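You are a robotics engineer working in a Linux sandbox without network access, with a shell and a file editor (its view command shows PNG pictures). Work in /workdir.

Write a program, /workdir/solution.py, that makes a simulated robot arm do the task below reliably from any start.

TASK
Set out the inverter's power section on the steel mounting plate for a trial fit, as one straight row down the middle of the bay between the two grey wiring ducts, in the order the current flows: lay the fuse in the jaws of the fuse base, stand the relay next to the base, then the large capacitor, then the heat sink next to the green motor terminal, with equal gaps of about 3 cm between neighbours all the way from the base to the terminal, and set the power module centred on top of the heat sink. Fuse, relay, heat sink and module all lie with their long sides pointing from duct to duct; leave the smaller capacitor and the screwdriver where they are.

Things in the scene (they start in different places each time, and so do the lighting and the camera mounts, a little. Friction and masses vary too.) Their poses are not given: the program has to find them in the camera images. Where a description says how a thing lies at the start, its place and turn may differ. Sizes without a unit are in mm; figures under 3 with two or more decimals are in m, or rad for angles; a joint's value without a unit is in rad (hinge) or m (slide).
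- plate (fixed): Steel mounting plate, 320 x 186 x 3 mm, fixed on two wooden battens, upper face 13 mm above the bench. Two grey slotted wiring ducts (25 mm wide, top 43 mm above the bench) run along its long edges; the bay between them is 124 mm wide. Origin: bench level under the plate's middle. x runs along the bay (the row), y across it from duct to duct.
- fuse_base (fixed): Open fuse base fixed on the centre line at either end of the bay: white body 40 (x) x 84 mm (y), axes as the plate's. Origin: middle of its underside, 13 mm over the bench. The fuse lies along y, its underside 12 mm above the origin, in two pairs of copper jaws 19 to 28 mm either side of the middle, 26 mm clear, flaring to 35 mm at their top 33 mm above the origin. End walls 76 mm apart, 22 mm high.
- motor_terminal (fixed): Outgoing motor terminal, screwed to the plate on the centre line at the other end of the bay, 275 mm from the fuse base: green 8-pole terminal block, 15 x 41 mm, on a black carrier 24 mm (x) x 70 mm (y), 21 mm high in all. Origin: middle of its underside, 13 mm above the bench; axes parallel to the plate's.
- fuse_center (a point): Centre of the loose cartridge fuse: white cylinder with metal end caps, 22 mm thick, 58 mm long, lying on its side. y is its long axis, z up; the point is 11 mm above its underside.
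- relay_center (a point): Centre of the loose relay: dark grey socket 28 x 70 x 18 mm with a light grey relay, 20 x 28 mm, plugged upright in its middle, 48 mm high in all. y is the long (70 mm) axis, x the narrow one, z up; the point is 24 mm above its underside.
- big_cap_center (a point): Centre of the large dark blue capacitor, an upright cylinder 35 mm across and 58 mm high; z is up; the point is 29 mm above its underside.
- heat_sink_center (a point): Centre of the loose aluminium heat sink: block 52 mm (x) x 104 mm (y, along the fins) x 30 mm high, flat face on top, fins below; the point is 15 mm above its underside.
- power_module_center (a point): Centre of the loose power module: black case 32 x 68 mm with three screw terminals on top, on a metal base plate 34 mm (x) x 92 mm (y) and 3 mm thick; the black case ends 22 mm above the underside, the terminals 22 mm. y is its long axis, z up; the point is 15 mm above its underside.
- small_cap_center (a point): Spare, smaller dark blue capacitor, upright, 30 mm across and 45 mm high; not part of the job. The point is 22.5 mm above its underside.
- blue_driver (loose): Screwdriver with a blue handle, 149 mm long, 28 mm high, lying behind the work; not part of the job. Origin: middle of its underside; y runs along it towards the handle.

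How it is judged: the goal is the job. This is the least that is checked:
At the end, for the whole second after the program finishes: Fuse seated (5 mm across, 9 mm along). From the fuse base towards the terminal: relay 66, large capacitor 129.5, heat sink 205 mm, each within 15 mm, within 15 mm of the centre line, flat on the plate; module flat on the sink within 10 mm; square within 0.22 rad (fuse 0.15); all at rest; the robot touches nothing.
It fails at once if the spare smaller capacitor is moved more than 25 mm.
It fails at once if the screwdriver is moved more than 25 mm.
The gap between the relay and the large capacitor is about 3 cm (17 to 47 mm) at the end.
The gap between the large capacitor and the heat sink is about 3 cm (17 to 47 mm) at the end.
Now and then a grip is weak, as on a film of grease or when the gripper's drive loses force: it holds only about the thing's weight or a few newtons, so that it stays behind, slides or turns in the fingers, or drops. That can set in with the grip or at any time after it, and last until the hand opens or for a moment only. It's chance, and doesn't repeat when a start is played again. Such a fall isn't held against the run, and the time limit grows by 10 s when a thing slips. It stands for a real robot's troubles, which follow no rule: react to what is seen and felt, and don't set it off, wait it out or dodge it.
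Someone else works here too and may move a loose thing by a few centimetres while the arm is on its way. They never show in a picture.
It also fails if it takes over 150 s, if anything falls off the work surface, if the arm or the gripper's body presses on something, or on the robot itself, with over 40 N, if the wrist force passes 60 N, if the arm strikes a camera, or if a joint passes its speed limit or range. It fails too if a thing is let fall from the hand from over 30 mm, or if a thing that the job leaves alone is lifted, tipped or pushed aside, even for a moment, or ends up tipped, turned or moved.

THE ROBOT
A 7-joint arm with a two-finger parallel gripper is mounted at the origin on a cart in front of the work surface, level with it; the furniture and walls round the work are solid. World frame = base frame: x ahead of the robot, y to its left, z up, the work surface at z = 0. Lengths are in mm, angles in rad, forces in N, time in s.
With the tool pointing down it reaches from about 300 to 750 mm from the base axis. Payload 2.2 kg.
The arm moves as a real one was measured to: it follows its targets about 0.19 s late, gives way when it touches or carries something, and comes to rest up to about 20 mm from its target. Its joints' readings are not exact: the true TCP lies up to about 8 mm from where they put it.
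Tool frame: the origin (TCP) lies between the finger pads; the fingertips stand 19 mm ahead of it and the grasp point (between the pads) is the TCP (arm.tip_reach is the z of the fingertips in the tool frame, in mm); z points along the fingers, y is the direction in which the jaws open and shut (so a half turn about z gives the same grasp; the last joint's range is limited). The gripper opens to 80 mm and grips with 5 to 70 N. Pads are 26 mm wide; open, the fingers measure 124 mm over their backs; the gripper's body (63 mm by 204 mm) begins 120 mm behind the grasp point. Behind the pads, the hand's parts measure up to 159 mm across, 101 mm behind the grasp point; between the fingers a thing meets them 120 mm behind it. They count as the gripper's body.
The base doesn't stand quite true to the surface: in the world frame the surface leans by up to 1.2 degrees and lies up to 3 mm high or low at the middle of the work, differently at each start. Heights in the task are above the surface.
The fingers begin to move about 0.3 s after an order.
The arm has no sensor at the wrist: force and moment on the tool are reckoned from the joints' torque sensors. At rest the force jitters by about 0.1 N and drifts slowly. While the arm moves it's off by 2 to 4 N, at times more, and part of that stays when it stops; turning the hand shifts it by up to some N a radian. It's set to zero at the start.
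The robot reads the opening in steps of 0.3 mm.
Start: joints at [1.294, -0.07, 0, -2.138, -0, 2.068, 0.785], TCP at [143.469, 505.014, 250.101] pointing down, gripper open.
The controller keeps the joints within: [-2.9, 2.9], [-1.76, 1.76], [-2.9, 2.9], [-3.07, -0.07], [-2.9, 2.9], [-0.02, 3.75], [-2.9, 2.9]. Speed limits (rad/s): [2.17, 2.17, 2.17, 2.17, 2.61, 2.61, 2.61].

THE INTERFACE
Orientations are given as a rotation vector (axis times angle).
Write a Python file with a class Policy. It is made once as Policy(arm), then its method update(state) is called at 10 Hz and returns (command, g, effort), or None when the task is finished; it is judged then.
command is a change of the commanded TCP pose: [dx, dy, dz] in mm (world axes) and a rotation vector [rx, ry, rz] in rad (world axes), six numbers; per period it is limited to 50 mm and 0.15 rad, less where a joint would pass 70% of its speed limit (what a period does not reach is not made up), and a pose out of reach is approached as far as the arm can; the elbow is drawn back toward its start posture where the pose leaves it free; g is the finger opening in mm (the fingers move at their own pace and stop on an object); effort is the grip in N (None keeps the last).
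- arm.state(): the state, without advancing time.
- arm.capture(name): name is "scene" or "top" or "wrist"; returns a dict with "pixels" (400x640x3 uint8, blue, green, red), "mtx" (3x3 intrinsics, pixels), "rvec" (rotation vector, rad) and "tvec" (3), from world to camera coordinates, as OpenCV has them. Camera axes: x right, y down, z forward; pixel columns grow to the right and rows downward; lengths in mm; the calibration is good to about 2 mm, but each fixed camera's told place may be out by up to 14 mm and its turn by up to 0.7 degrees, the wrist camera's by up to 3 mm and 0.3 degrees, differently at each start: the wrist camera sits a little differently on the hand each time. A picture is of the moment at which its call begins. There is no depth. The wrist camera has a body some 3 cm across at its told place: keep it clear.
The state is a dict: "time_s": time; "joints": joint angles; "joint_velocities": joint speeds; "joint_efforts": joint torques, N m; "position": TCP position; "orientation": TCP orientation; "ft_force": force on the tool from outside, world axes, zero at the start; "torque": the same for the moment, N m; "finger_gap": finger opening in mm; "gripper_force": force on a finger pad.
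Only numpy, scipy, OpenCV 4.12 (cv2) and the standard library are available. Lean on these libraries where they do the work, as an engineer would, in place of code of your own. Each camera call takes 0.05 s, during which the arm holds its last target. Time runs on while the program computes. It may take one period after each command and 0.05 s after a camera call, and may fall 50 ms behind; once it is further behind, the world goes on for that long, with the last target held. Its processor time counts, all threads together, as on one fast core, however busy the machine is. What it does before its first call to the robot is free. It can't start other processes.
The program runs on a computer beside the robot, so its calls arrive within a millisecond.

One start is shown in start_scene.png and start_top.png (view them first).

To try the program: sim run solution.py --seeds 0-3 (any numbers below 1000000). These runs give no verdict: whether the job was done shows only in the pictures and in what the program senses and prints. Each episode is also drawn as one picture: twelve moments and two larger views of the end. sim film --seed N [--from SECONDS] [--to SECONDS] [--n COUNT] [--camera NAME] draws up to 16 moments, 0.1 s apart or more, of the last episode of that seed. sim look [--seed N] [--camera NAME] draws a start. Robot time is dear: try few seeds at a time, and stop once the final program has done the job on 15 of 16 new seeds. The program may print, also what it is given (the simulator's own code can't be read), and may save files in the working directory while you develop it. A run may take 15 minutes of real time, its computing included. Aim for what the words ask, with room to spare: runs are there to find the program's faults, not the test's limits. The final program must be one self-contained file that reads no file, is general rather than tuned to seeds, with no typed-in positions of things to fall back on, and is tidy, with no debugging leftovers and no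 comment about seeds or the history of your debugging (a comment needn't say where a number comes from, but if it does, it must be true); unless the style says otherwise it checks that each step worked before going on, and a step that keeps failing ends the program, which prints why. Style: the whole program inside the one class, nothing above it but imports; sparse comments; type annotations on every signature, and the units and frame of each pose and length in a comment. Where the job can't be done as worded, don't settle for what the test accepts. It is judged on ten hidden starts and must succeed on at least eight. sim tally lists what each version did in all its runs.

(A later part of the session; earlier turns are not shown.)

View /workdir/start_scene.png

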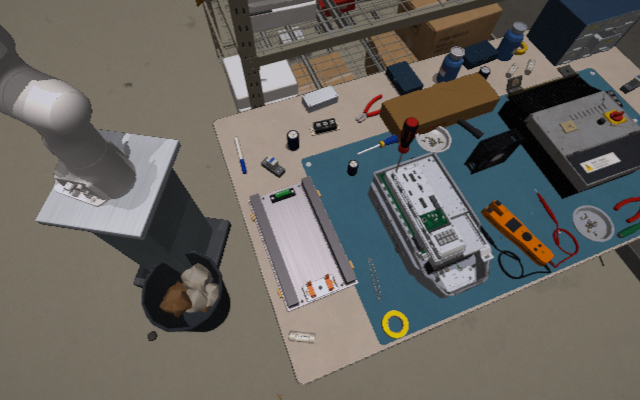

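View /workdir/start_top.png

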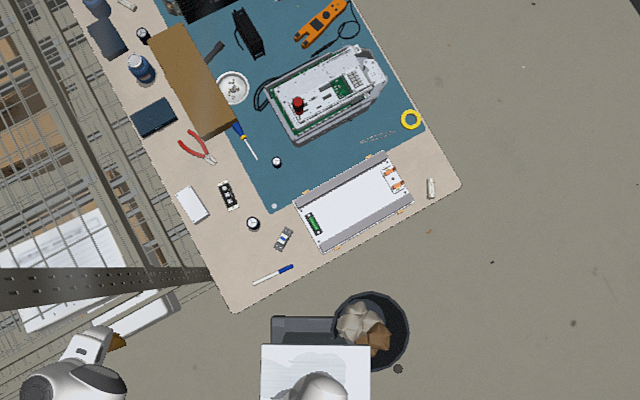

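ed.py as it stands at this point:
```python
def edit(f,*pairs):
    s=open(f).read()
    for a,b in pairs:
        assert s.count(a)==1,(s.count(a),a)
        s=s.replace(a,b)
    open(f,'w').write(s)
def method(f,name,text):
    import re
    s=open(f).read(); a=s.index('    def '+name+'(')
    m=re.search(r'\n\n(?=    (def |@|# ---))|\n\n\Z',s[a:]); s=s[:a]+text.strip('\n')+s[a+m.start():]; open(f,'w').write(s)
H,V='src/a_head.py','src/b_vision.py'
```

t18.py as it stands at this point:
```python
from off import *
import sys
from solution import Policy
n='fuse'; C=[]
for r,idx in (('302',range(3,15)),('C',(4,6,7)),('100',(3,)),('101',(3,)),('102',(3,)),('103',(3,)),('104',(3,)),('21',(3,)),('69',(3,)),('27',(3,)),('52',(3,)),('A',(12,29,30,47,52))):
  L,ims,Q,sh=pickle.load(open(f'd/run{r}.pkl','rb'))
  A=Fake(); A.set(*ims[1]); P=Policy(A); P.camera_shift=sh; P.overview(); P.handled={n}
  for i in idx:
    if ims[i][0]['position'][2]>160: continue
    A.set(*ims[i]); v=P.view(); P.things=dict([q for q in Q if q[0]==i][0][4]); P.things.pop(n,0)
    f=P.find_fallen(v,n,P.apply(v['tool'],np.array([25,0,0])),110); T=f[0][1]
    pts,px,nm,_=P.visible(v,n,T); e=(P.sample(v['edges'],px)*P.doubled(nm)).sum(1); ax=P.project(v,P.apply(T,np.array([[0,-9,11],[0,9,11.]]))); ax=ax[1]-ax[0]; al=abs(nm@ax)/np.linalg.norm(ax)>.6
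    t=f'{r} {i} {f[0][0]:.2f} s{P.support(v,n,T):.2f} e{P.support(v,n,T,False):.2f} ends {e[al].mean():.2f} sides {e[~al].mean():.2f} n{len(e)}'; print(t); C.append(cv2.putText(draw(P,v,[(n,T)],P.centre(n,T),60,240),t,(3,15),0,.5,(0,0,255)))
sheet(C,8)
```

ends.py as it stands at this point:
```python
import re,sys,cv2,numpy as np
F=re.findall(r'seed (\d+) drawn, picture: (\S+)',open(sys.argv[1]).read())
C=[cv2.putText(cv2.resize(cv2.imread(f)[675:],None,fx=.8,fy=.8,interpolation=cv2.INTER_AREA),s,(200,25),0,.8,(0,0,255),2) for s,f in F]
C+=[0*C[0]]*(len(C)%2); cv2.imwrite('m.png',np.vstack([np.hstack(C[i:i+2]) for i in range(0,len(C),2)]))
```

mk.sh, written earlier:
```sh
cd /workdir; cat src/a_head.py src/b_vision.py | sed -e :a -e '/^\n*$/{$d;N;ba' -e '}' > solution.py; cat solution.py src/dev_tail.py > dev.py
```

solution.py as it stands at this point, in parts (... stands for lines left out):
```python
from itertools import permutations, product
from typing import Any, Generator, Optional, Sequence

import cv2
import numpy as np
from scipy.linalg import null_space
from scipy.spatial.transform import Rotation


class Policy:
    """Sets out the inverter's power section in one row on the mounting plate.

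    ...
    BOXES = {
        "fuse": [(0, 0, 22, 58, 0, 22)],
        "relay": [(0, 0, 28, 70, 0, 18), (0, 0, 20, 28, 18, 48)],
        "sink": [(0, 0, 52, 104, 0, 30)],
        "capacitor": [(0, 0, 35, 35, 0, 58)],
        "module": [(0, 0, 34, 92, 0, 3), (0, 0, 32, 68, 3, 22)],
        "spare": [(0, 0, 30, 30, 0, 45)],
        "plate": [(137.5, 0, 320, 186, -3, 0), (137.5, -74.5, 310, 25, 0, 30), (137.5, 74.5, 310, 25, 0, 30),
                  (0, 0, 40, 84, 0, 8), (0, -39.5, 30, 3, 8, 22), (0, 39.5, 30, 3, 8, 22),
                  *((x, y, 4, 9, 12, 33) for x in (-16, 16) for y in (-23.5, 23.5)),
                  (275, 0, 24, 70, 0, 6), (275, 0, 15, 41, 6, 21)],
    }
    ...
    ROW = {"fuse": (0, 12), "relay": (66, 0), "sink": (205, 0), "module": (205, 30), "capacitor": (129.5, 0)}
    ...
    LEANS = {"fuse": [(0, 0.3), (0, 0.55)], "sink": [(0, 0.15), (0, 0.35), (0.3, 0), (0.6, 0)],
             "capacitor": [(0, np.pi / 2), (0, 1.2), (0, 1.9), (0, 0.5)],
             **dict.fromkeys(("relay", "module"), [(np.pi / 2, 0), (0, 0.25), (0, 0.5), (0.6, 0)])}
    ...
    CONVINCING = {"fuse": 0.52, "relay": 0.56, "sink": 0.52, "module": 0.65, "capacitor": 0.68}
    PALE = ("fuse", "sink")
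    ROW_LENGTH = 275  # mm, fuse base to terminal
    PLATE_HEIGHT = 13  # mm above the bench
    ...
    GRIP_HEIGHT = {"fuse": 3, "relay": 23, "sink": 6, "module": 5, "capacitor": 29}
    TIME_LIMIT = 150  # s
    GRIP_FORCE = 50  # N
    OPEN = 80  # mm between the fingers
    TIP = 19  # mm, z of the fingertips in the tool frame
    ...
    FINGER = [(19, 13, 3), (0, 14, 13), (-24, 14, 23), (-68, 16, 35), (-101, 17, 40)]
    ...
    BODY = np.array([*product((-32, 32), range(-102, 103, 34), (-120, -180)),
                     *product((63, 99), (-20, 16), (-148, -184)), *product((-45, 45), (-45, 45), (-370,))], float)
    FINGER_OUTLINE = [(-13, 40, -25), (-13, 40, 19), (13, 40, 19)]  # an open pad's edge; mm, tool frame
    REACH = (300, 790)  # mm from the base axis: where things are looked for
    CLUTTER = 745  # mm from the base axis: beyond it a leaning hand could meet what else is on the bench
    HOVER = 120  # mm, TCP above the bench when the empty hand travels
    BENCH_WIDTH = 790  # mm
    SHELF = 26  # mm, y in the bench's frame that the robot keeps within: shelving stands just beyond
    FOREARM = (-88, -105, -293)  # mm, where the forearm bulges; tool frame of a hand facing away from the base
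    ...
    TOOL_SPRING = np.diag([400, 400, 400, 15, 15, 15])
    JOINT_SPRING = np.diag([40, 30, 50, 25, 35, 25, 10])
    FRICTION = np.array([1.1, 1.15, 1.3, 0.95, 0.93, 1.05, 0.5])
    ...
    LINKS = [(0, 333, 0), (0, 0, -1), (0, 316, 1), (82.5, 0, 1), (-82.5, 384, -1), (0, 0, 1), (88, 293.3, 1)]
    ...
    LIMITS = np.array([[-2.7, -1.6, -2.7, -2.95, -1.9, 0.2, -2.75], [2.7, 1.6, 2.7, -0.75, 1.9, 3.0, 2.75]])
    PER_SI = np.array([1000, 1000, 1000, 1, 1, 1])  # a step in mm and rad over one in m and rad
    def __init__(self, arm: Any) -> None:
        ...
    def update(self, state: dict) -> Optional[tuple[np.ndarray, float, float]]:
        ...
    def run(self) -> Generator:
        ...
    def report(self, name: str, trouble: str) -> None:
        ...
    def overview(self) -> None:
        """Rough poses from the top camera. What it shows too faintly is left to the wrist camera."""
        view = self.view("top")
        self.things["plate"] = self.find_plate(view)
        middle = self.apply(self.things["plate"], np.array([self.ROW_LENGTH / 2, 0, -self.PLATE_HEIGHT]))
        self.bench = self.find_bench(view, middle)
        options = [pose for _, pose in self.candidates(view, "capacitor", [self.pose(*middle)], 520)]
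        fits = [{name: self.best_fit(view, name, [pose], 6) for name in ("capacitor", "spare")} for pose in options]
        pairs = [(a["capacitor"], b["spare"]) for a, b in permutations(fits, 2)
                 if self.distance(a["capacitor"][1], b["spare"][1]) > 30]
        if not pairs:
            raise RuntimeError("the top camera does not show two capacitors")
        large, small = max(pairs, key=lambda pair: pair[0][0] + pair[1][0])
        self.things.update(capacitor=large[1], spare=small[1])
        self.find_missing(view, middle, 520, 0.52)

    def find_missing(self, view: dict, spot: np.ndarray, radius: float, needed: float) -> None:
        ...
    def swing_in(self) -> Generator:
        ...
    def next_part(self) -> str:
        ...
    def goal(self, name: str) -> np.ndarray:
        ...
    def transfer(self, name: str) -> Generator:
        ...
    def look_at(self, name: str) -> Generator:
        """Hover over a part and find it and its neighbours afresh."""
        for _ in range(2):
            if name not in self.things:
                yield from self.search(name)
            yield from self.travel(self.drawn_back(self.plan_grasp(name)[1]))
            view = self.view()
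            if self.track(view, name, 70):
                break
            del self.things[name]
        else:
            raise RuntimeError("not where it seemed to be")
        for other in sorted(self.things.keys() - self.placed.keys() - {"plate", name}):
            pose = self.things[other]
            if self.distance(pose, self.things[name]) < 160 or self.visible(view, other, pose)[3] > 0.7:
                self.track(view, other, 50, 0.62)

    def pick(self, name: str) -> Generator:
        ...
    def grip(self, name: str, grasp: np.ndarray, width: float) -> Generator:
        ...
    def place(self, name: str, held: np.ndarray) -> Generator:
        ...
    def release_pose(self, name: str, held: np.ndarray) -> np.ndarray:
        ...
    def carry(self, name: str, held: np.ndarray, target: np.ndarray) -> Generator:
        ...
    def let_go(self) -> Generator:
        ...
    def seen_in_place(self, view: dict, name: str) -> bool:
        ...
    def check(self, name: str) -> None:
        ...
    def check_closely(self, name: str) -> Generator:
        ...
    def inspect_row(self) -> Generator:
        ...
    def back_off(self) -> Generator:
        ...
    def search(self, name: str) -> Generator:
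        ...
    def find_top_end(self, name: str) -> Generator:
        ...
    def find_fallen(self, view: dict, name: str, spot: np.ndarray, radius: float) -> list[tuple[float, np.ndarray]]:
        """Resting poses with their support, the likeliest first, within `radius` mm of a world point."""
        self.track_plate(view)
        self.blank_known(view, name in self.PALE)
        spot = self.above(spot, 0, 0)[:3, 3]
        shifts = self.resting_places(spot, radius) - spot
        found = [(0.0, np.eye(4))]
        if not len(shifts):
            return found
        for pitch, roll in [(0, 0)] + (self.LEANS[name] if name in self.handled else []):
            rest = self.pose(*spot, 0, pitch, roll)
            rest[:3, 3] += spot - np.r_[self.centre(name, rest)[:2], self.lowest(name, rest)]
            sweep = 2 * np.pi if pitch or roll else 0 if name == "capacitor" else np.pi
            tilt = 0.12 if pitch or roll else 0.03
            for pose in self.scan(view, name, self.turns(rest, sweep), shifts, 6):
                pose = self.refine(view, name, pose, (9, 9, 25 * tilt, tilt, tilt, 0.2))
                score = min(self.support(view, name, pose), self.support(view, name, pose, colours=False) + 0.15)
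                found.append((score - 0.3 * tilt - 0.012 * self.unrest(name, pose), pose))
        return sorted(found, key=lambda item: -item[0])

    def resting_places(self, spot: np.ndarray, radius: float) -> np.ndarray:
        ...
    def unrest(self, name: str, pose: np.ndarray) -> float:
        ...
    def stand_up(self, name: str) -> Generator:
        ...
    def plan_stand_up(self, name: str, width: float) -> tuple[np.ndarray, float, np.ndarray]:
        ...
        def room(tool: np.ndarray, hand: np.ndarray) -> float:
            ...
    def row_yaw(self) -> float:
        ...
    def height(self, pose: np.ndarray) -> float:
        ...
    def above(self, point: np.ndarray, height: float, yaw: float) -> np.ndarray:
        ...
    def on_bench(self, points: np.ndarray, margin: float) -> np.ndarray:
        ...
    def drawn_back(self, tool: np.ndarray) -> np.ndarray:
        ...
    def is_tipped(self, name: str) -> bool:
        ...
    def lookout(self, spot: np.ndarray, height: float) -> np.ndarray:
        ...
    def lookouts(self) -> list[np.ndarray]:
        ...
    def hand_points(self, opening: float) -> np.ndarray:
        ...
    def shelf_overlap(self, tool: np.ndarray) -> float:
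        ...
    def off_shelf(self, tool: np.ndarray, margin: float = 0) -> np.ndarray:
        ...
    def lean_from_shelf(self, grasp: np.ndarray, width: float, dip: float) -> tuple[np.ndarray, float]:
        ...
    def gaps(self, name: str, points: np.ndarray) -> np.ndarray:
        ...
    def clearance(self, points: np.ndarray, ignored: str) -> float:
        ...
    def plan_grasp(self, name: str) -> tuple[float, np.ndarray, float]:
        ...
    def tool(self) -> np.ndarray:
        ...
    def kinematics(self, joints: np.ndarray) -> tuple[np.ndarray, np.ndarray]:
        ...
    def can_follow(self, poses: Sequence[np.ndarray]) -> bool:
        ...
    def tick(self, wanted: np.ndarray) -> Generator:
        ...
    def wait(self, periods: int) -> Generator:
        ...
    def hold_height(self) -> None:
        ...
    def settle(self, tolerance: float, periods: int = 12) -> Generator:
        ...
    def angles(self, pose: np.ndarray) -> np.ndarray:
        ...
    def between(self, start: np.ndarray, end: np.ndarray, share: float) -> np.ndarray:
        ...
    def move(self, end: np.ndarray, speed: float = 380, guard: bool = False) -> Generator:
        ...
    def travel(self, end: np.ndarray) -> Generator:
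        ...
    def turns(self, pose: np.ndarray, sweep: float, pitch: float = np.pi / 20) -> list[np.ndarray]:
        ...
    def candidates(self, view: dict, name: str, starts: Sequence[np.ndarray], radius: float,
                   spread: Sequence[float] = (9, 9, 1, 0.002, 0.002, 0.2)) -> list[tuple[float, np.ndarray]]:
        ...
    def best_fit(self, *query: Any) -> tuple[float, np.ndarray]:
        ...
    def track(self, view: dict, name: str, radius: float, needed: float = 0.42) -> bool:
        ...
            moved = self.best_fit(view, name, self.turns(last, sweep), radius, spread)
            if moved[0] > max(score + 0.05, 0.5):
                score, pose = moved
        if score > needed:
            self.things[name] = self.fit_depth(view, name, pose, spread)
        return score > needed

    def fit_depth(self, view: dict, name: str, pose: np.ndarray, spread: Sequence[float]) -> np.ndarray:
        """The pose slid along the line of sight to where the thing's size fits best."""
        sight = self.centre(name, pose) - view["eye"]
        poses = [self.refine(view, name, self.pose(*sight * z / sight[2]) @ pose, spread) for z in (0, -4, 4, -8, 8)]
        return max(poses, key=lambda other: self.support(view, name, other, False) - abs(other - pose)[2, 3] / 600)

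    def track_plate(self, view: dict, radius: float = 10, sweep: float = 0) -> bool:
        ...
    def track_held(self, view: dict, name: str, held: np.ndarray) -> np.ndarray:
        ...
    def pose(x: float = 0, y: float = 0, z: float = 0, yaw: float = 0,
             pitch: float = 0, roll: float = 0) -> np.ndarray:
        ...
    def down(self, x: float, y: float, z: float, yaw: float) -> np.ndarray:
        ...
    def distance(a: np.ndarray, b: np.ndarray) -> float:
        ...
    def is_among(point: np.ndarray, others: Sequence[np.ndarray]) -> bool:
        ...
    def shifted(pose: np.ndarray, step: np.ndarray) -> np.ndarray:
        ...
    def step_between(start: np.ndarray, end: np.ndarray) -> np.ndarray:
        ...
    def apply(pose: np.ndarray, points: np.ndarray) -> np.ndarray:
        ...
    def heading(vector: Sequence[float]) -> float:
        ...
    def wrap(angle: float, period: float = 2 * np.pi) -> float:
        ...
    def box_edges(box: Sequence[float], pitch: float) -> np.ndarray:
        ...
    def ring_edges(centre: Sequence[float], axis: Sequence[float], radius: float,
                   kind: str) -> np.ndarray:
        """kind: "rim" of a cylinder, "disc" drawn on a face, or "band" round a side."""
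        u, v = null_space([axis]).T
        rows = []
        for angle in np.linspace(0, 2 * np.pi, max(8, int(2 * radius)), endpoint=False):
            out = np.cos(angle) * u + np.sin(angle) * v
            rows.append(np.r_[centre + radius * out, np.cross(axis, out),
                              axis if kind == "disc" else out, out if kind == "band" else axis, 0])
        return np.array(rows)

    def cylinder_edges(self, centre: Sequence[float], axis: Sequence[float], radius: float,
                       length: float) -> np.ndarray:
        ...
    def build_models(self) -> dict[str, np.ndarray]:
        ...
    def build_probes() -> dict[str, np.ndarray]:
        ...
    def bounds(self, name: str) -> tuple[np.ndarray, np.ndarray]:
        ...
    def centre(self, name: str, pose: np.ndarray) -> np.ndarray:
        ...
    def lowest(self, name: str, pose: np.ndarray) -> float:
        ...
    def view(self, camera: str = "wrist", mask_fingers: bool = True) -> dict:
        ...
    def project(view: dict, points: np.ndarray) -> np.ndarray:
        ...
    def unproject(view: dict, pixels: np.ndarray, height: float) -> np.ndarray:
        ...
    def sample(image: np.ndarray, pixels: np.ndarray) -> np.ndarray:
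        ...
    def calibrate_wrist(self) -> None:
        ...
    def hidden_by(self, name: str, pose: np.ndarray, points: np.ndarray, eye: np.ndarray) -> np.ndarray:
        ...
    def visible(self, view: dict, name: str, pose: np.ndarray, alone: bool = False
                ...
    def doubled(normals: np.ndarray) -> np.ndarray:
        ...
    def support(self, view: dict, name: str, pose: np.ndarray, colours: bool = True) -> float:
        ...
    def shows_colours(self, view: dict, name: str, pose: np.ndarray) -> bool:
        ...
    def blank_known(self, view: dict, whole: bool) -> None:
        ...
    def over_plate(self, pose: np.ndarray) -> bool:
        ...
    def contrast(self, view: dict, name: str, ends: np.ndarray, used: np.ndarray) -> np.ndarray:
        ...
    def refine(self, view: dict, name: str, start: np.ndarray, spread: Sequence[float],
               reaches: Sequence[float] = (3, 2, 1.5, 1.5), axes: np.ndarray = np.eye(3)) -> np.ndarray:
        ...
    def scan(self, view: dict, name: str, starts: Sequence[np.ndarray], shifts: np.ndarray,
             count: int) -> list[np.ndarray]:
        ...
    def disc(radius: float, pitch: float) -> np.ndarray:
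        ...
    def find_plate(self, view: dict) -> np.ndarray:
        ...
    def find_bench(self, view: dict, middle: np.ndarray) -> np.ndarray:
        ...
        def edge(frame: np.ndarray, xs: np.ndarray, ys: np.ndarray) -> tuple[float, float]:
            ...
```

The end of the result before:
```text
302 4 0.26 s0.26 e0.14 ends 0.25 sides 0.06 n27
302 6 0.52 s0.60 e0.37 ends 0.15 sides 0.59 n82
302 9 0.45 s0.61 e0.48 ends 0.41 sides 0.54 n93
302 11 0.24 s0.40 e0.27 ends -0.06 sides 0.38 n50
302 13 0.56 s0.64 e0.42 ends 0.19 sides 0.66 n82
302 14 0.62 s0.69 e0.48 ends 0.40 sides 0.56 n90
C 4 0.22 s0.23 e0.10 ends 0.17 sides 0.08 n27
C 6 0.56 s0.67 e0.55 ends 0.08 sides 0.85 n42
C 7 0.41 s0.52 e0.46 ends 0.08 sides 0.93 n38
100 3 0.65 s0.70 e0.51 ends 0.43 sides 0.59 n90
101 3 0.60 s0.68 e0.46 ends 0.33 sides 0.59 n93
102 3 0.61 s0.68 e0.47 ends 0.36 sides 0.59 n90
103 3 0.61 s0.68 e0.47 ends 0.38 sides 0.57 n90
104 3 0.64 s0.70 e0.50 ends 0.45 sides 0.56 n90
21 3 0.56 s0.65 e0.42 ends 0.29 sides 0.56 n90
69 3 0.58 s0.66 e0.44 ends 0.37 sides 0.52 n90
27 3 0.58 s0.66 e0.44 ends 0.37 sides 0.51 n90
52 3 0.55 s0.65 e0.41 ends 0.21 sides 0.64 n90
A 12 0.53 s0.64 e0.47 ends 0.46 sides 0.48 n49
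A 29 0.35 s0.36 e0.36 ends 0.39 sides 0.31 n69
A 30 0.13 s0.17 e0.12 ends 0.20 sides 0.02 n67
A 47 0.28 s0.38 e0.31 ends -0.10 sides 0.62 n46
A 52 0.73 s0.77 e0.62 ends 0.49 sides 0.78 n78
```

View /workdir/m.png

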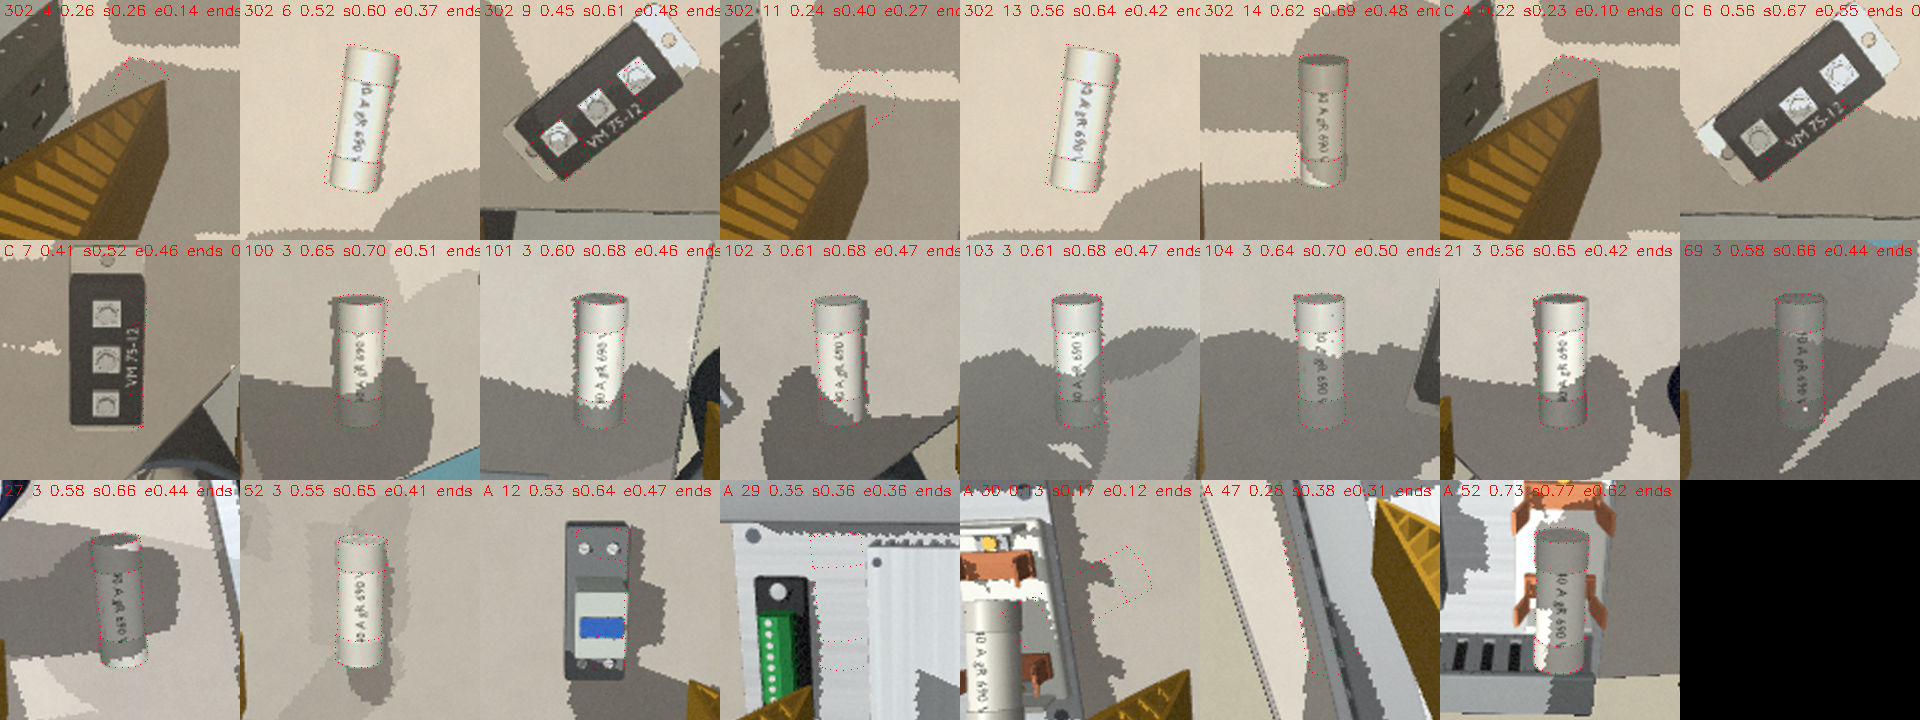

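```bash
cd /workdir && export OMP_NUM_THREADS=1 && python3 - <<'E'
from ed import *
edit(H,("""                score = min(self.support(view, name, pose), self.support(view, name, pose, colours=False) + 0.15)
                found.append((score - 0.3""","""                found.append((self.support(view, name, pose) - 0.3"""),
("""        for other in sorted(self.things.keys() - self.placed.keys() - {"plate", name}):
            pose = self.things[other]
            if self.distance(pose, self.things[name]) < 160 or self.visible(view, other, pose)[3] > 0.7:
                self.track(view, other, 50, 0.62)
""","""        self.track_others(view, name)
"""),
("""    def fit_depth(""",'''    def track_others(self, view: dict, name: str) -> None:
        """Update the other loose things that are near the hand or in plain sight."""
        for other in sorted(self.things.keys() - self.placed.keys() - {"plate", name}):
            pose = self.things[other]
            if self.distance(pose, view["tool"]) < 210 or self.visible(view, other, pose)[3] > 0.7:
                self.track(view, other, 50, 0.62)

    def fit_depth('''),
("""        self.blank_known(view""","""        self.track_others(view, name)
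        self.blank_known(view"""))
E
sh mk.sh; python3 t18.py | cut -c1-12 | tr '\n' '|'; echo; sim run solution.py --seeds 500-503 | tee f1.txt; python3 ends.py f1.txt
```

View /workdir/m.png

```text
302 4 0.26 s|302 6 0.59 s|302 9 0.46 s|302 11 0.24 |302 13 0.63 |302 14 0.68 |C 4 0.22 s0.|C 6 0.30 s0.|C 7 0.33 s0.|100 3 0.69 s|101 3 0.67 s|102 3 0.67 s|103 3 0.67 s|104 3 0.69 s|21 3 0.64 s0|69 3 0.66 s0|27 3 0.65 s0|52 3 0.64 s0|A 12 0.28 s0|A 29 0.33 s0|A 30 0.13 s0|A 47 0.28 s0|A 52 0.73 s0|
seed 500: ran (95.87 s, 2.92 s of it while the program computed)
  peaks (forces smoothed over 0.04 s; joint_speed as a share of its limit): {'wrist_N': 7.93, 'joint_speed': 0.51}; upsets: ['relay was moved 22 mm at 21.2 s']
  printed:
    12 s, fuse: the grip went weak, so it was put back.
    63 s, module: the grip went weak, so it was put back.
    Done. Seen off the goal, along and across the row: fuse -1.8 +1.1 mm -0.01 rad, relay -0.1 +1.5 mm +0.00 rad, sink -0.9 -1.6 mm -0.00 rad, module +1.6 +2.2 mm +0.00 rad, capacitor +1.5 +3.7 mm +0.00 rad
seed 501: ran (88.39 s, 2.94 s of it while the program computed)
  peaks (forces smoothed over 0.04 s; joint_speed as a share of its limit): {'wrist_N': 8.34, 'joint_speed': 0.4}
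  printed:
    13 s, fuse: the grip went weak, so it was put back.
    Done. Seen off the goal, along and across the row: fuse -0.7 -1.1 mm +0.01 rad, relay -1.5 -1.1 mm +0.01 rad, sink -2.3 -1.2 mm +0.00 rad, module -0.8 -1.4 mm -0.00 rad, capacitor +0.4 +0.2 mm +0.00 rad
seed 502: ran (85.83 s, 2.68 s of it while the program computed)
  peaks (forces smoothed over 0.04 s; joint_speed as a share of its limit): {'wrist_N': 9.18, 'joint_speed': 0.41}; upsets: ['relay was moved 20 mm at 20.5 s']
  printed:
    11 s, fuse: the grip went weak, so it was put back.
    Done. Seen off the goal, along and across the row: fuse -0.7 +0.1 mm -0.01 rad, relay -1.3 -1.9 mm -0.01 rad, sink -0.6 -2.3 mm +0.00 rad, module -0.1 -0.9 mm +0.01 rad, capacitor -0.2 -1.3 mm +0.00 rad
seed 503: ran (79.46 s, 2.31 s of it while the program computed)
  peaks (forces smoothed over 0.04 s; joint_speed as a share of its limit): {'wrist_N': 8.22, 'joint_speed': 0.42}
  printed:
    Done. Seen off the goal, along and across the row: fuse -0.6 -0.6 mm -0.01 rad, relay -0.3 +0.1 mm -0.00 rad, sink -0.4 -1.1 mm +0.00 rad, module +1.3 +1.9 mm -0.01 rad, capacitor +0.5 +0.9 mm +0.00 rad
seed 500 drawn, picture: /workdir/pics/film_47_500.png
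seed 501 drawn, picture: /workdir/pics/film_47_501.png
seed 502 drawn, picture: /workdir/pics/film_47_502.png
seed 503 drawn, picture: /workdir/pics/film_47_503.png
4 run
```

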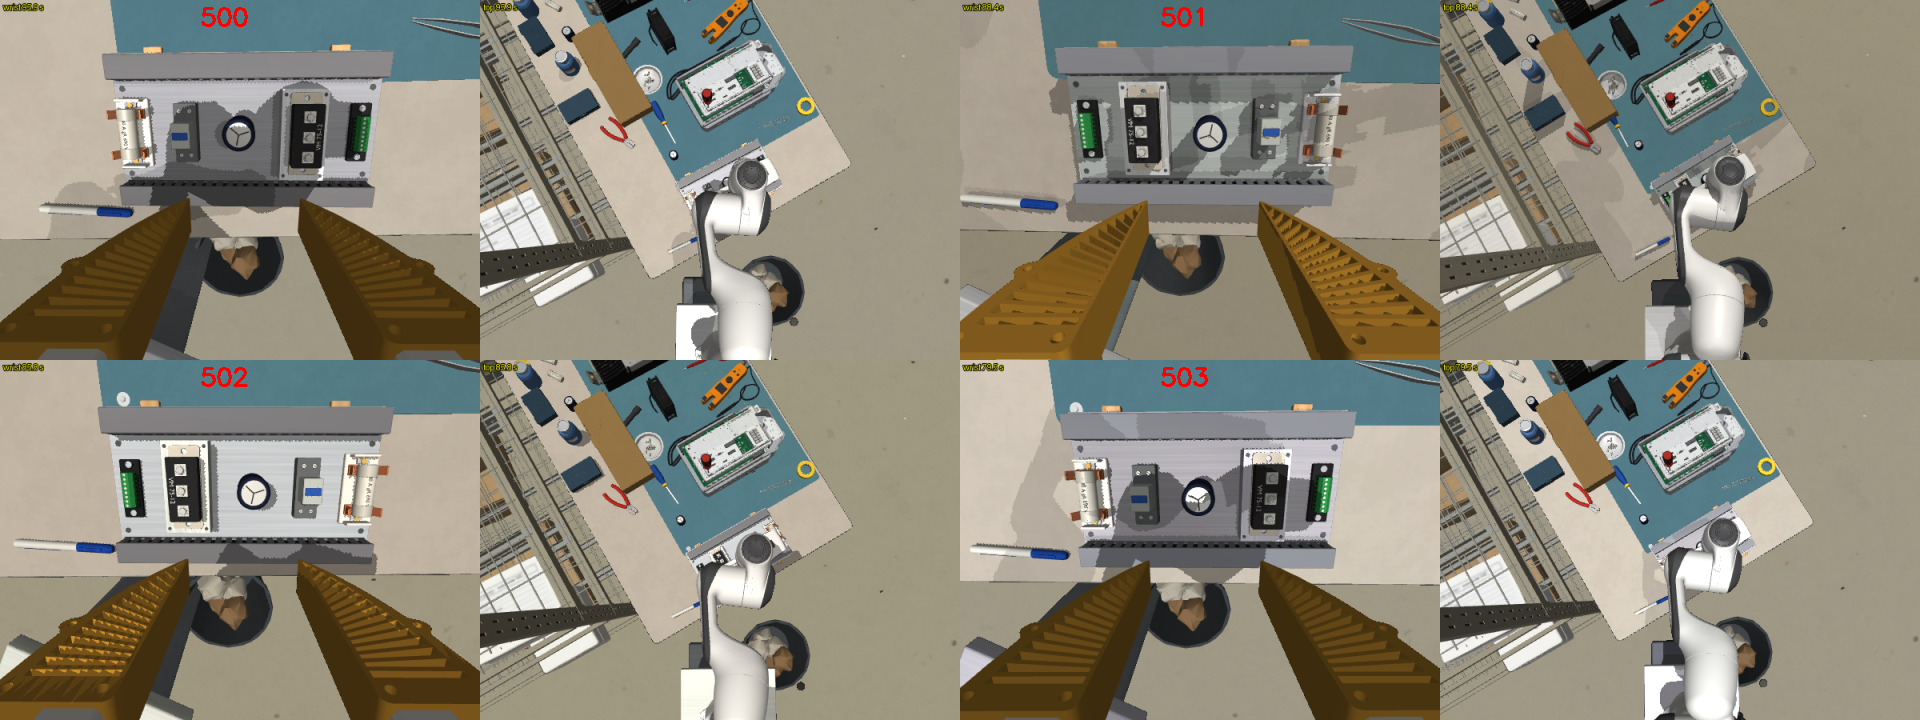

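```bash
cd /workdir && md5sum solution.py; sim run solution.py --seeds 504-507 | tee f2.txt; python3 ends.py f2.txt
```

View /workdir/m.png

```text
8430104b17df331c4e34d5b5d40867b2  solution.py
seed 504: ran (88.79 s, 2.94 s of it while the program computed)
  peaks (forces smoothed over 0.04 s; joint_speed as a share of its limit): {'wrist_N': 6.11, 'joint_speed': 0.5}
  printed:
    13 s, fuse: the grip went weak, so it was put back.
    Done. Seen off the goal, along and across the row: fuse +0.7 +4.3 mm -0.02 rad, relay +0.4 +1.5 mm -0.00 rad, sink -0.8 -1.2 mm +0.00 rad, module +2.0 +2.0 mm -0.01 rad, capacitor +1.2 +0.8 mm +0.00 rad
seed 505: ran (96.52 s, 2.57 s of it while the program computed)
  peaks (forces smoothed over 0.04 s; joint_speed as a share of its limit): {'wrist_N': 14.54, 'joint_speed': 0.46}
  printed:
    42 s, sink: the grip went weak, so it was put back.
    63 s, module: the grip went weak, so it was put back.
    Done. Seen off the goal, along and across the row: fuse -0.8 -1.2 mm -0.00 rad, relay -1.9 -0.3 mm -0.00 rad, sink -1.9 -1.5 mm +0.00 rad, module -0.3 +0.1 mm +0.00 rad, capacitor +0.7 -1.1 mm +0.00 rad
seed 506: ran (79.99 s, 2.84 s of it while the program computed)
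  peaks (forces smoothed over 0.04 s; joint_speed as a share of its limit): {'wrist_N': 9.02, 'joint_speed': 0.48}; upsets: ['relay was moved 34 mm at 4.5 s']
  printed:
    Done. Seen off the goal, along and across the row: fuse -0.4 -0.4 mm +0.00 rad, relay -1.6 -0.6 mm +0.00 rad, sink -1.0 -0.7 mm +0.00 rad, module +0.0 -1.1 mm -0.01 rad, capacitor -1.7 -1.5 mm +0.00 rad
seed 507: ran (79.23 s, 2.58 s of it while the program computed)
  peaks (forces smoothed over 0.04 s; joint_speed as a share of its limit): {'wrist_N': 8.03, 'joint_speed': 0.39}
  printed:
    Done. Seen off the goal, along and across the row: fuse +0.9 +0.1 mm +0.02 rad, relay -0.5 +0.5 mm +0.01 rad, sink +0.6 +0.6 mm +0.01 rad, module +1.1 -0.5 mm -0.01 rad, capacitor -0.0 +0.3 mm +0.00 rad
seed 504 drawn, picture: /workdir/pics/film_51_504.png
seed 505 drawn, picture: /workdir/pics/film_51_505.png
seed 506 drawn, picture: /workdir/pics/film_51_506.png
seed 507 drawn, picture: /workdir/pics/film_51_507.png
4 run
```

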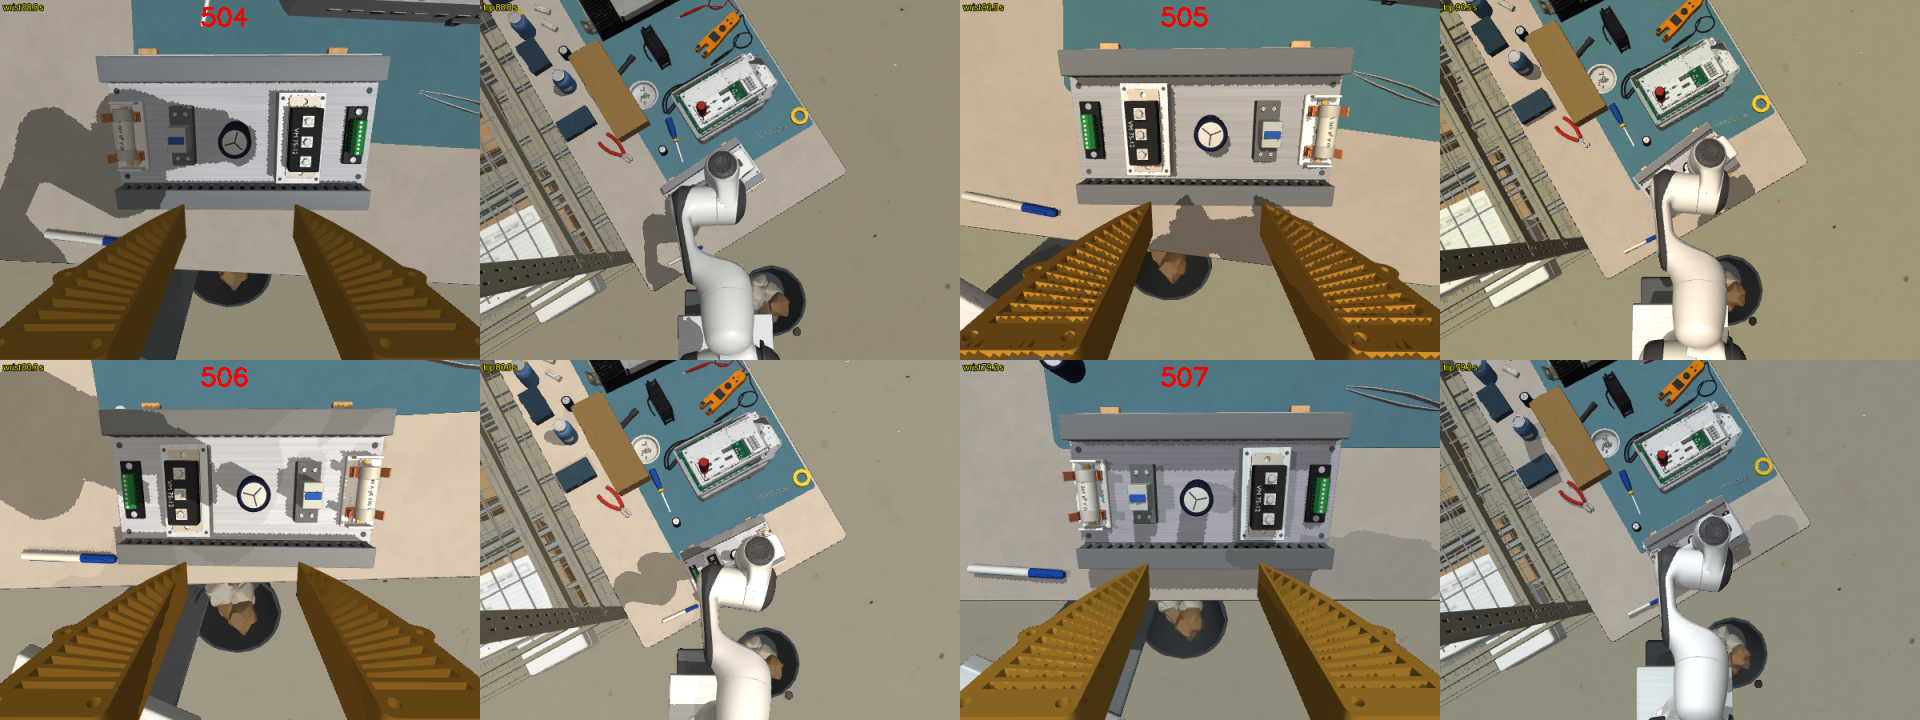

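```bash
cd /workdir && sim run solution.py --seeds 508-511 | tee f3.txt; python3 ends.py f3.txt
```

View /workdir/m.png

```text
seed 508: ran (90.0 s, 2.45 s of it while the program computed)
  peaks (forces smoothed over 0.04 s; joint_speed as a share of its limit): {'wrist_N': 26.75, 'joint_speed': 0.46}; upsets: ['relay was moved 34 mm at 14.8 s']
  printed:
    42 s, sink: the grip went weak, so it was put back.
    Done. Seen off the goal, along and across the row: fuse -1.6 -3.2 mm -0.01 rad, relay -1.0 -2.1 mm +0.00 rad, sink -0.3 -0.8 mm +0.01 rad, module -0.5 -2.0 mm +0.00 rad, capacitor +0.1 -2.6 mm +0.00 rad
seed 509: ran (92.89 s, 2.54 s of it while the program computed)
  peaks (forces smoothed over 0.04 s; joint_speed as a share of its limit): {'wrist_N': 8.22, 'joint_speed': 0.51}
  printed:
    26 s, relay: the grip went weak, so it was put back.
    32 s, relay: the grip went weak, so it was put back.
    Done. Seen off the goal, along and across the row: fuse +1.0 +2.1 mm +0.00 rad, relay -0.4 +0.9 mm -0.00 rad, sink +0.1 -0.3 mm +0.00 rad, module +1.6 +2.5 mm +0.01 rad, capacitor -0.1 +0.9 mm +0.00 rad
seed 510: ran (82.01 s, 2.96 s of it while the program computed)
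  peaks (forces smoothed over 0.04 s; joint_speed as a share of its limit): {'wrist_N': 9.53, 'joint_speed': 0.53}
  printed:
    Done. Seen off the goal, along and across the row: fuse +0.6 -0.3 mm -0.00 rad, relay -0.5 -0.9 mm +0.01 rad, sink -0.1 -0.3 mm -0.00 rad, module -1.2 -0.4 mm +0.00 rad, capacitor +1.2 -1.7 mm +0.00 rad
seed 511: ran (85.92 s, 2.47 s of it while the program computed)
  peaks (forces smoothed over 0.04 s; joint_speed as a share of its limit): {'wrist_N': 8.36, 'joint_speed': 0.4}
  printed:
    53 s, module: the grip went weak, so it was put back.
    Done. Seen off the goal, along and across the row: fuse +1.0 -1.0 mm +0.00 rad, relay +0.0 -2.3 mm +0.00 rad, sink +0.1 -0.3 mm +0.00 rad, module -1.4 -2.0 mm +0.00 rad, capacitor -0.2 -2.4 mm +0.00 rad
seed 508 drawn, picture: /workdir/pics/film_55_508.png
seed 509 drawn, picture: /workdir/pics/film_55_509.png
seed 510 drawn, picture: /workdir/pics/film_55_510.png
seed 511 drawn, picture: /workdir/pics/film_55_511.png
4 run
```

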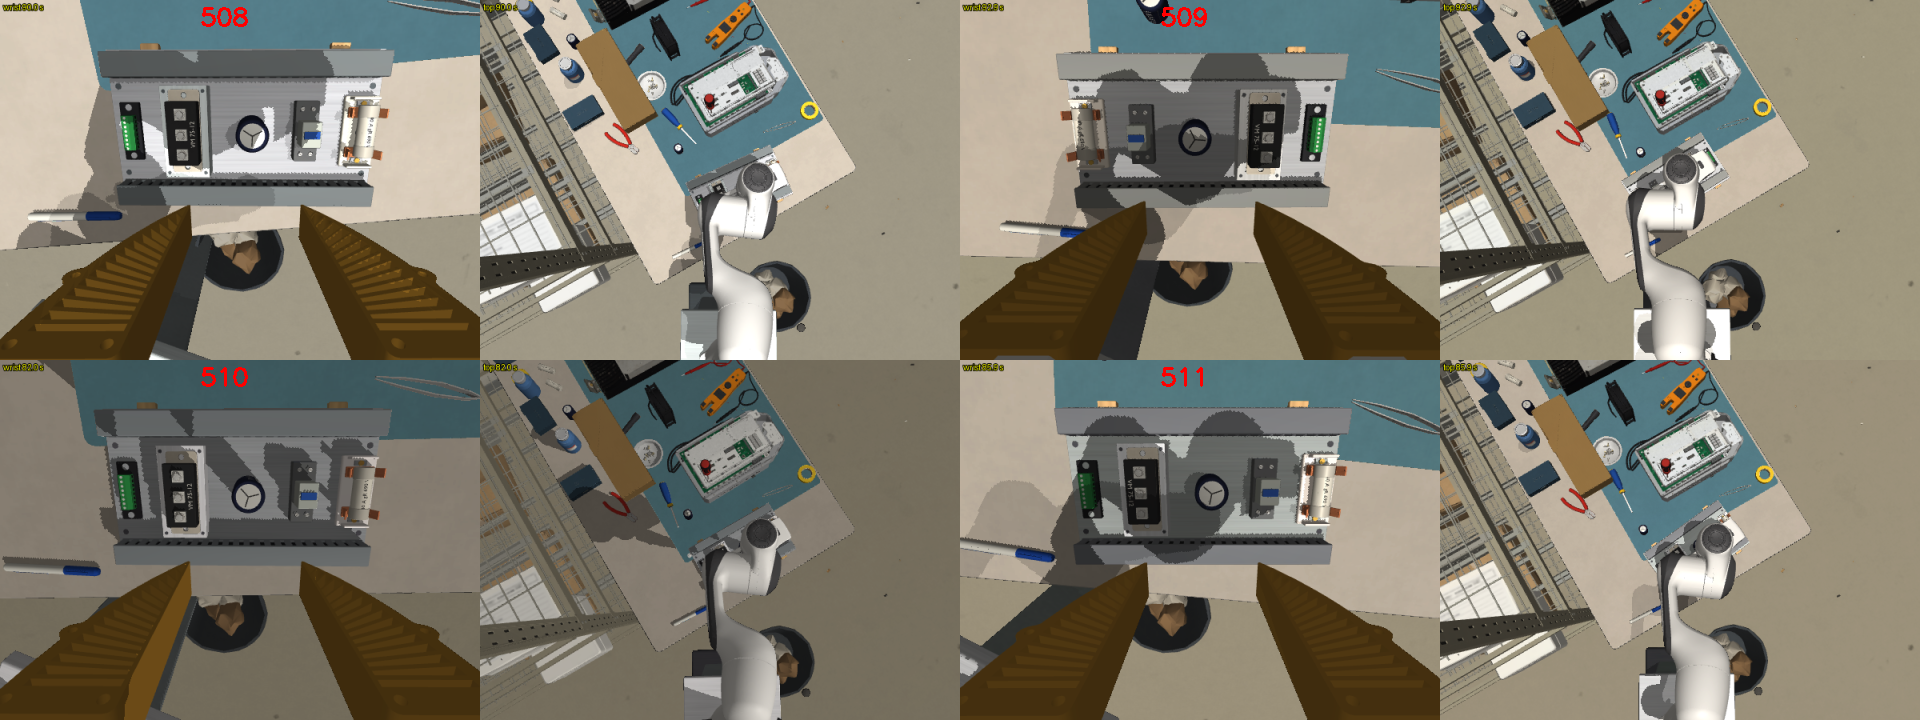

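```bash
cd /workdir && f=$(sim film --seed 508 --from 39 --to 43.5 --n 16 --camera wrist | awk '{print $2}'); cp $f m2.png; sim run solution.py --seeds 512-515 | tee f4.txt; python3 ends.py f4.txt; sim tally; md5sum solution.py
```

View /workdir/m.png

View /workdir/m2.png

```text
seed 512: ran (81.26 s, 2.61 s of it while the program computed)
  peaks (forces smoothed over 0.04 s; joint_speed as a share of its limit): {'wrist_N': 8.22, 'joint_speed': 0.4}
  printed:
    Done. Seen off the goal, along and across the row: fuse +1.0 -1.1 mm -0.01 rad, relay +1.2 +0.3 mm -0.00 rad, sink +0.3 -2.2 mm -0.00 rad, module +1.6 +2.0 mm -0.00 rad, capacitor +1.3 +0.6 mm +0.00 rad
seed 513: ran (81.49 s, 2.64 s of it while the program computed)
  peaks (forces smoothed over 0.04 s; joint_speed as a share of its limit): {'wrist_N': 8.98, 'joint_speed': 0.48}; upsets: ['relay was moved 31 mm at 22.3 s']
  printed:
    Done. Seen off the goal, along and across the row: fuse -1.1 -0.4 mm +0.00 rad, relay -1.1 -1.3 mm +0.01 rad, sink -0.5 -0.9 mm -0.00 rad, module +0.9 -0.2 mm -0.00 rad, capacitor +1.0 +0.4 mm +0.00 rad
seed 514: ran (81.91 s, 2.56 s of it while the program computed)
  peaks (forces smoothed over 0.04 s; joint_speed as a share of its limit): {'wrist_N': 9.29, 'joint_speed': 0.51}
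  printed:
    Done. Seen off the goal, along and across the row: fuse +0.3 -0.3 mm -0.00 rad, relay -0.9 -2.0 mm +0.01 rad, sink -1.2 -2.4 mm +0.00 rad, module +0.3 -3.8 mm -0.01 rad, capacitor -1.0 -1.5 mm +0.00 rad
seed 515: ran (97.62 s, 2.98 s of it while the program computed)
  peaks (forces smoothed over 0.04 s; joint_speed as a share of its limit): {'wrist_N': 7.62, 'joint_speed': 0.41}
  printed:
    40 s, sink: the grip went weak, so it was put back.
    48 s, sink: the grip went weak, so it was put back.
    Done. Seen off the goal, along and across the row: fuse +0.1 +0.2 mm -0.01 rad, relay +0.7 +0.6 mm -0.01 rad, sink +2.2 -1.2 mm -0.01 rad, module +2.1 +2.1 mm +0.01 rad, capacitor -1.1 -0.1 mm +0.00 rad
seed 512 drawn, picture: /workdir/pics/film_59_512.png
seed 513 drawn, picture: /workdir/pics/film_59_513.png
seed 514 drawn, picture: /workdir/pics/film_59_514.png
seed 515 drawn, picture: /workdir/pics/film_59_515.png
4 run
versions 1-11: 20 runs
version 12, dev2.py: 1 runs, on seeds 101; peak wrist force 8 N, highest fall 0 mm, largest shift of a thing to be left alone 0 mm
version 13, dev2.py: 1 runs, on seeds 16; peak wrist force 8 N, highest fall 18 mm, largest shift of a thing to be left alone 0 mm
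version 14, dev2.py: 2 runs, on seeds 101; peak wrist force 8 N, highest fall 0 mm, largest shift of a thing to be left alone 0 mm
version 15, dev2.py: 1 runs, on seeds 16; peak wrist force 7 N, highest fall 14 mm, largest shift of a thing to be left alone 0 mm
version 16, dev.py: 4 runs, on seeds 21,52,103-104; peak wrist force 10 N, highest fall 1 mm, largest shift of a thing to be left alone 0 mm
version 17, solution.py: 4 runs, on seeds 200-203; peak wrist force 14 N, highest fall 1 mm, largest shift of a thing to be left alone 0 mm
version 18, dev.py: 1 runs, on seeds 203; peak wrist force 17 N, highest fall 1 mm, largest shift of a thing to be left alone 0 mm
version 19, dev.py: 3 runs, on seeds 27,46,69; peak wrist force 10 N, highest fall 0 mm, largest shift of a thing to be left alone 0 mm
version 20, solution.py: 4 runs, on seeds 300-303; peak wrist force 10 N, highest fall 0 mm, largest shift of a thing to be left alone 0 mm
version 21, dev2.py: 1 runs, on seeds 302; peak wrist force 1 N, highest fall 0 mm, largest shift of a thing to be left alone 0 mm
version 22, dev2.py: 1 runs, on seeds 302; peak wrist force 8 N, highest fall 0 mm, largest shift of a thing to be left alone 0 mm
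version 23, solution.py as it stands: 16 runs, on seeds 500-515; peak wrist force 27 N, highest fall 0 mm, largest shift of a thing to be left alone 0 mm
8430104b17df331c4e34d5b5d40867b2  solution.py
```

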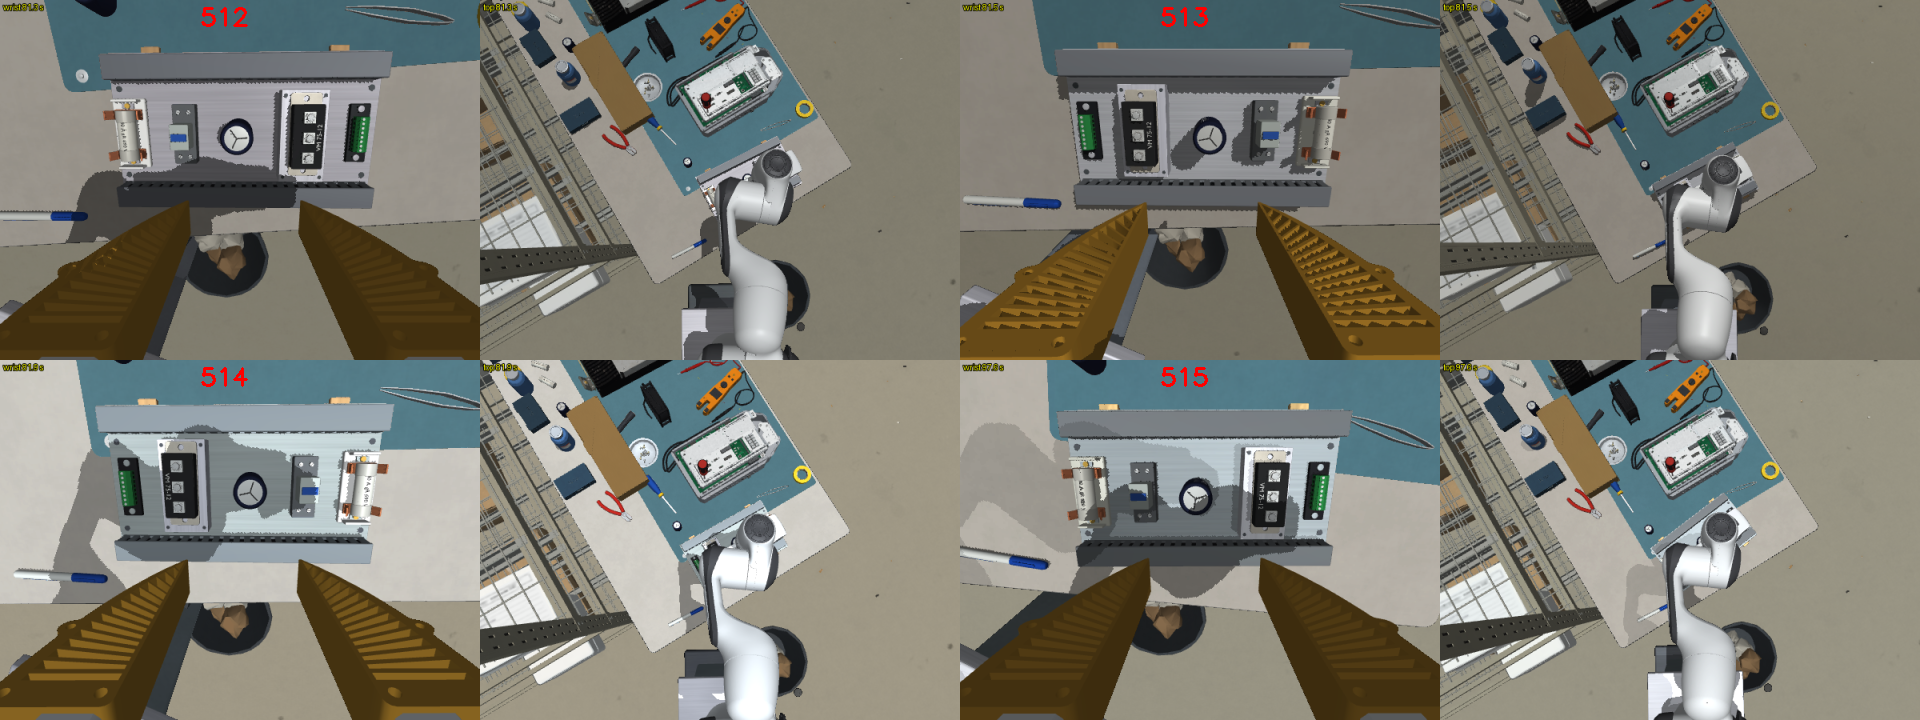

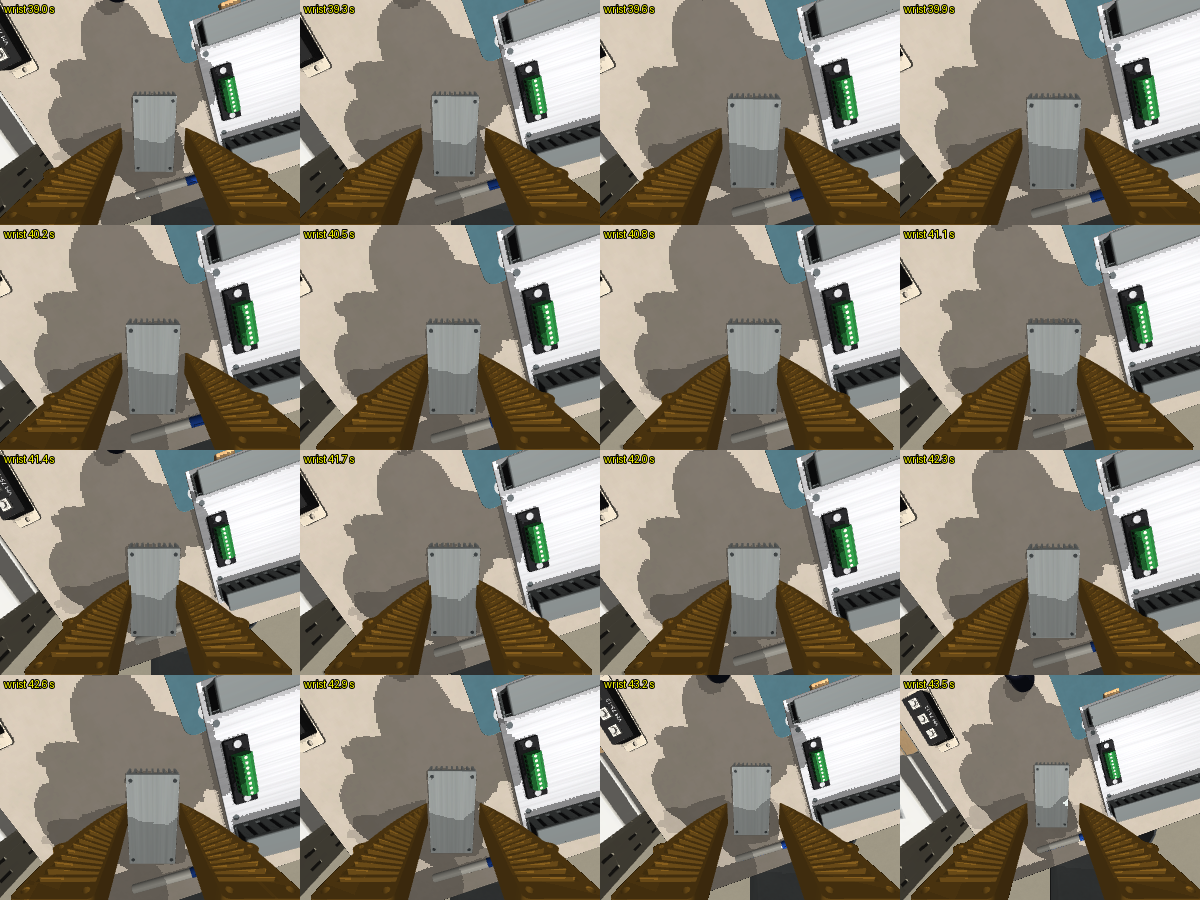

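```bash
cd /workdir && python3 - <<'E'
import ast,re
s=open('solution.py').read(); t=ast.parse(s)
print([type(n).__name__ for n in t.body], len(s.splitlines()))
F=[n for n in ast.walk(t) if isinstance(n,ast.FunctionDef)]
print('unannotated',[f.name for f in F if f.returns is None or any(a.annotation is None and a.arg!='self' for a in f.args.args)])
N=[f.name for f in F]+[n.targets[0].id for n in t.body[-1].body if isinstance(n,ast.Assign)]+['permutations','product','Any','Optional','Sequence','null_space']
print('unused',[n for n in N if len(re.findall(r'\b'+n+r'\b',s))<2]); print(re.findall(r'(?i)seed|debug|\bopen\(|pickle|imwrite|todo:',s))
E
```

```text
['ImportFrom', 'ImportFrom', 'Import', 'Import', 'ImportFrom', 'ImportFrom', 'ClassDef'] 1263
unannotated []
unused ['__init__']
[]
```

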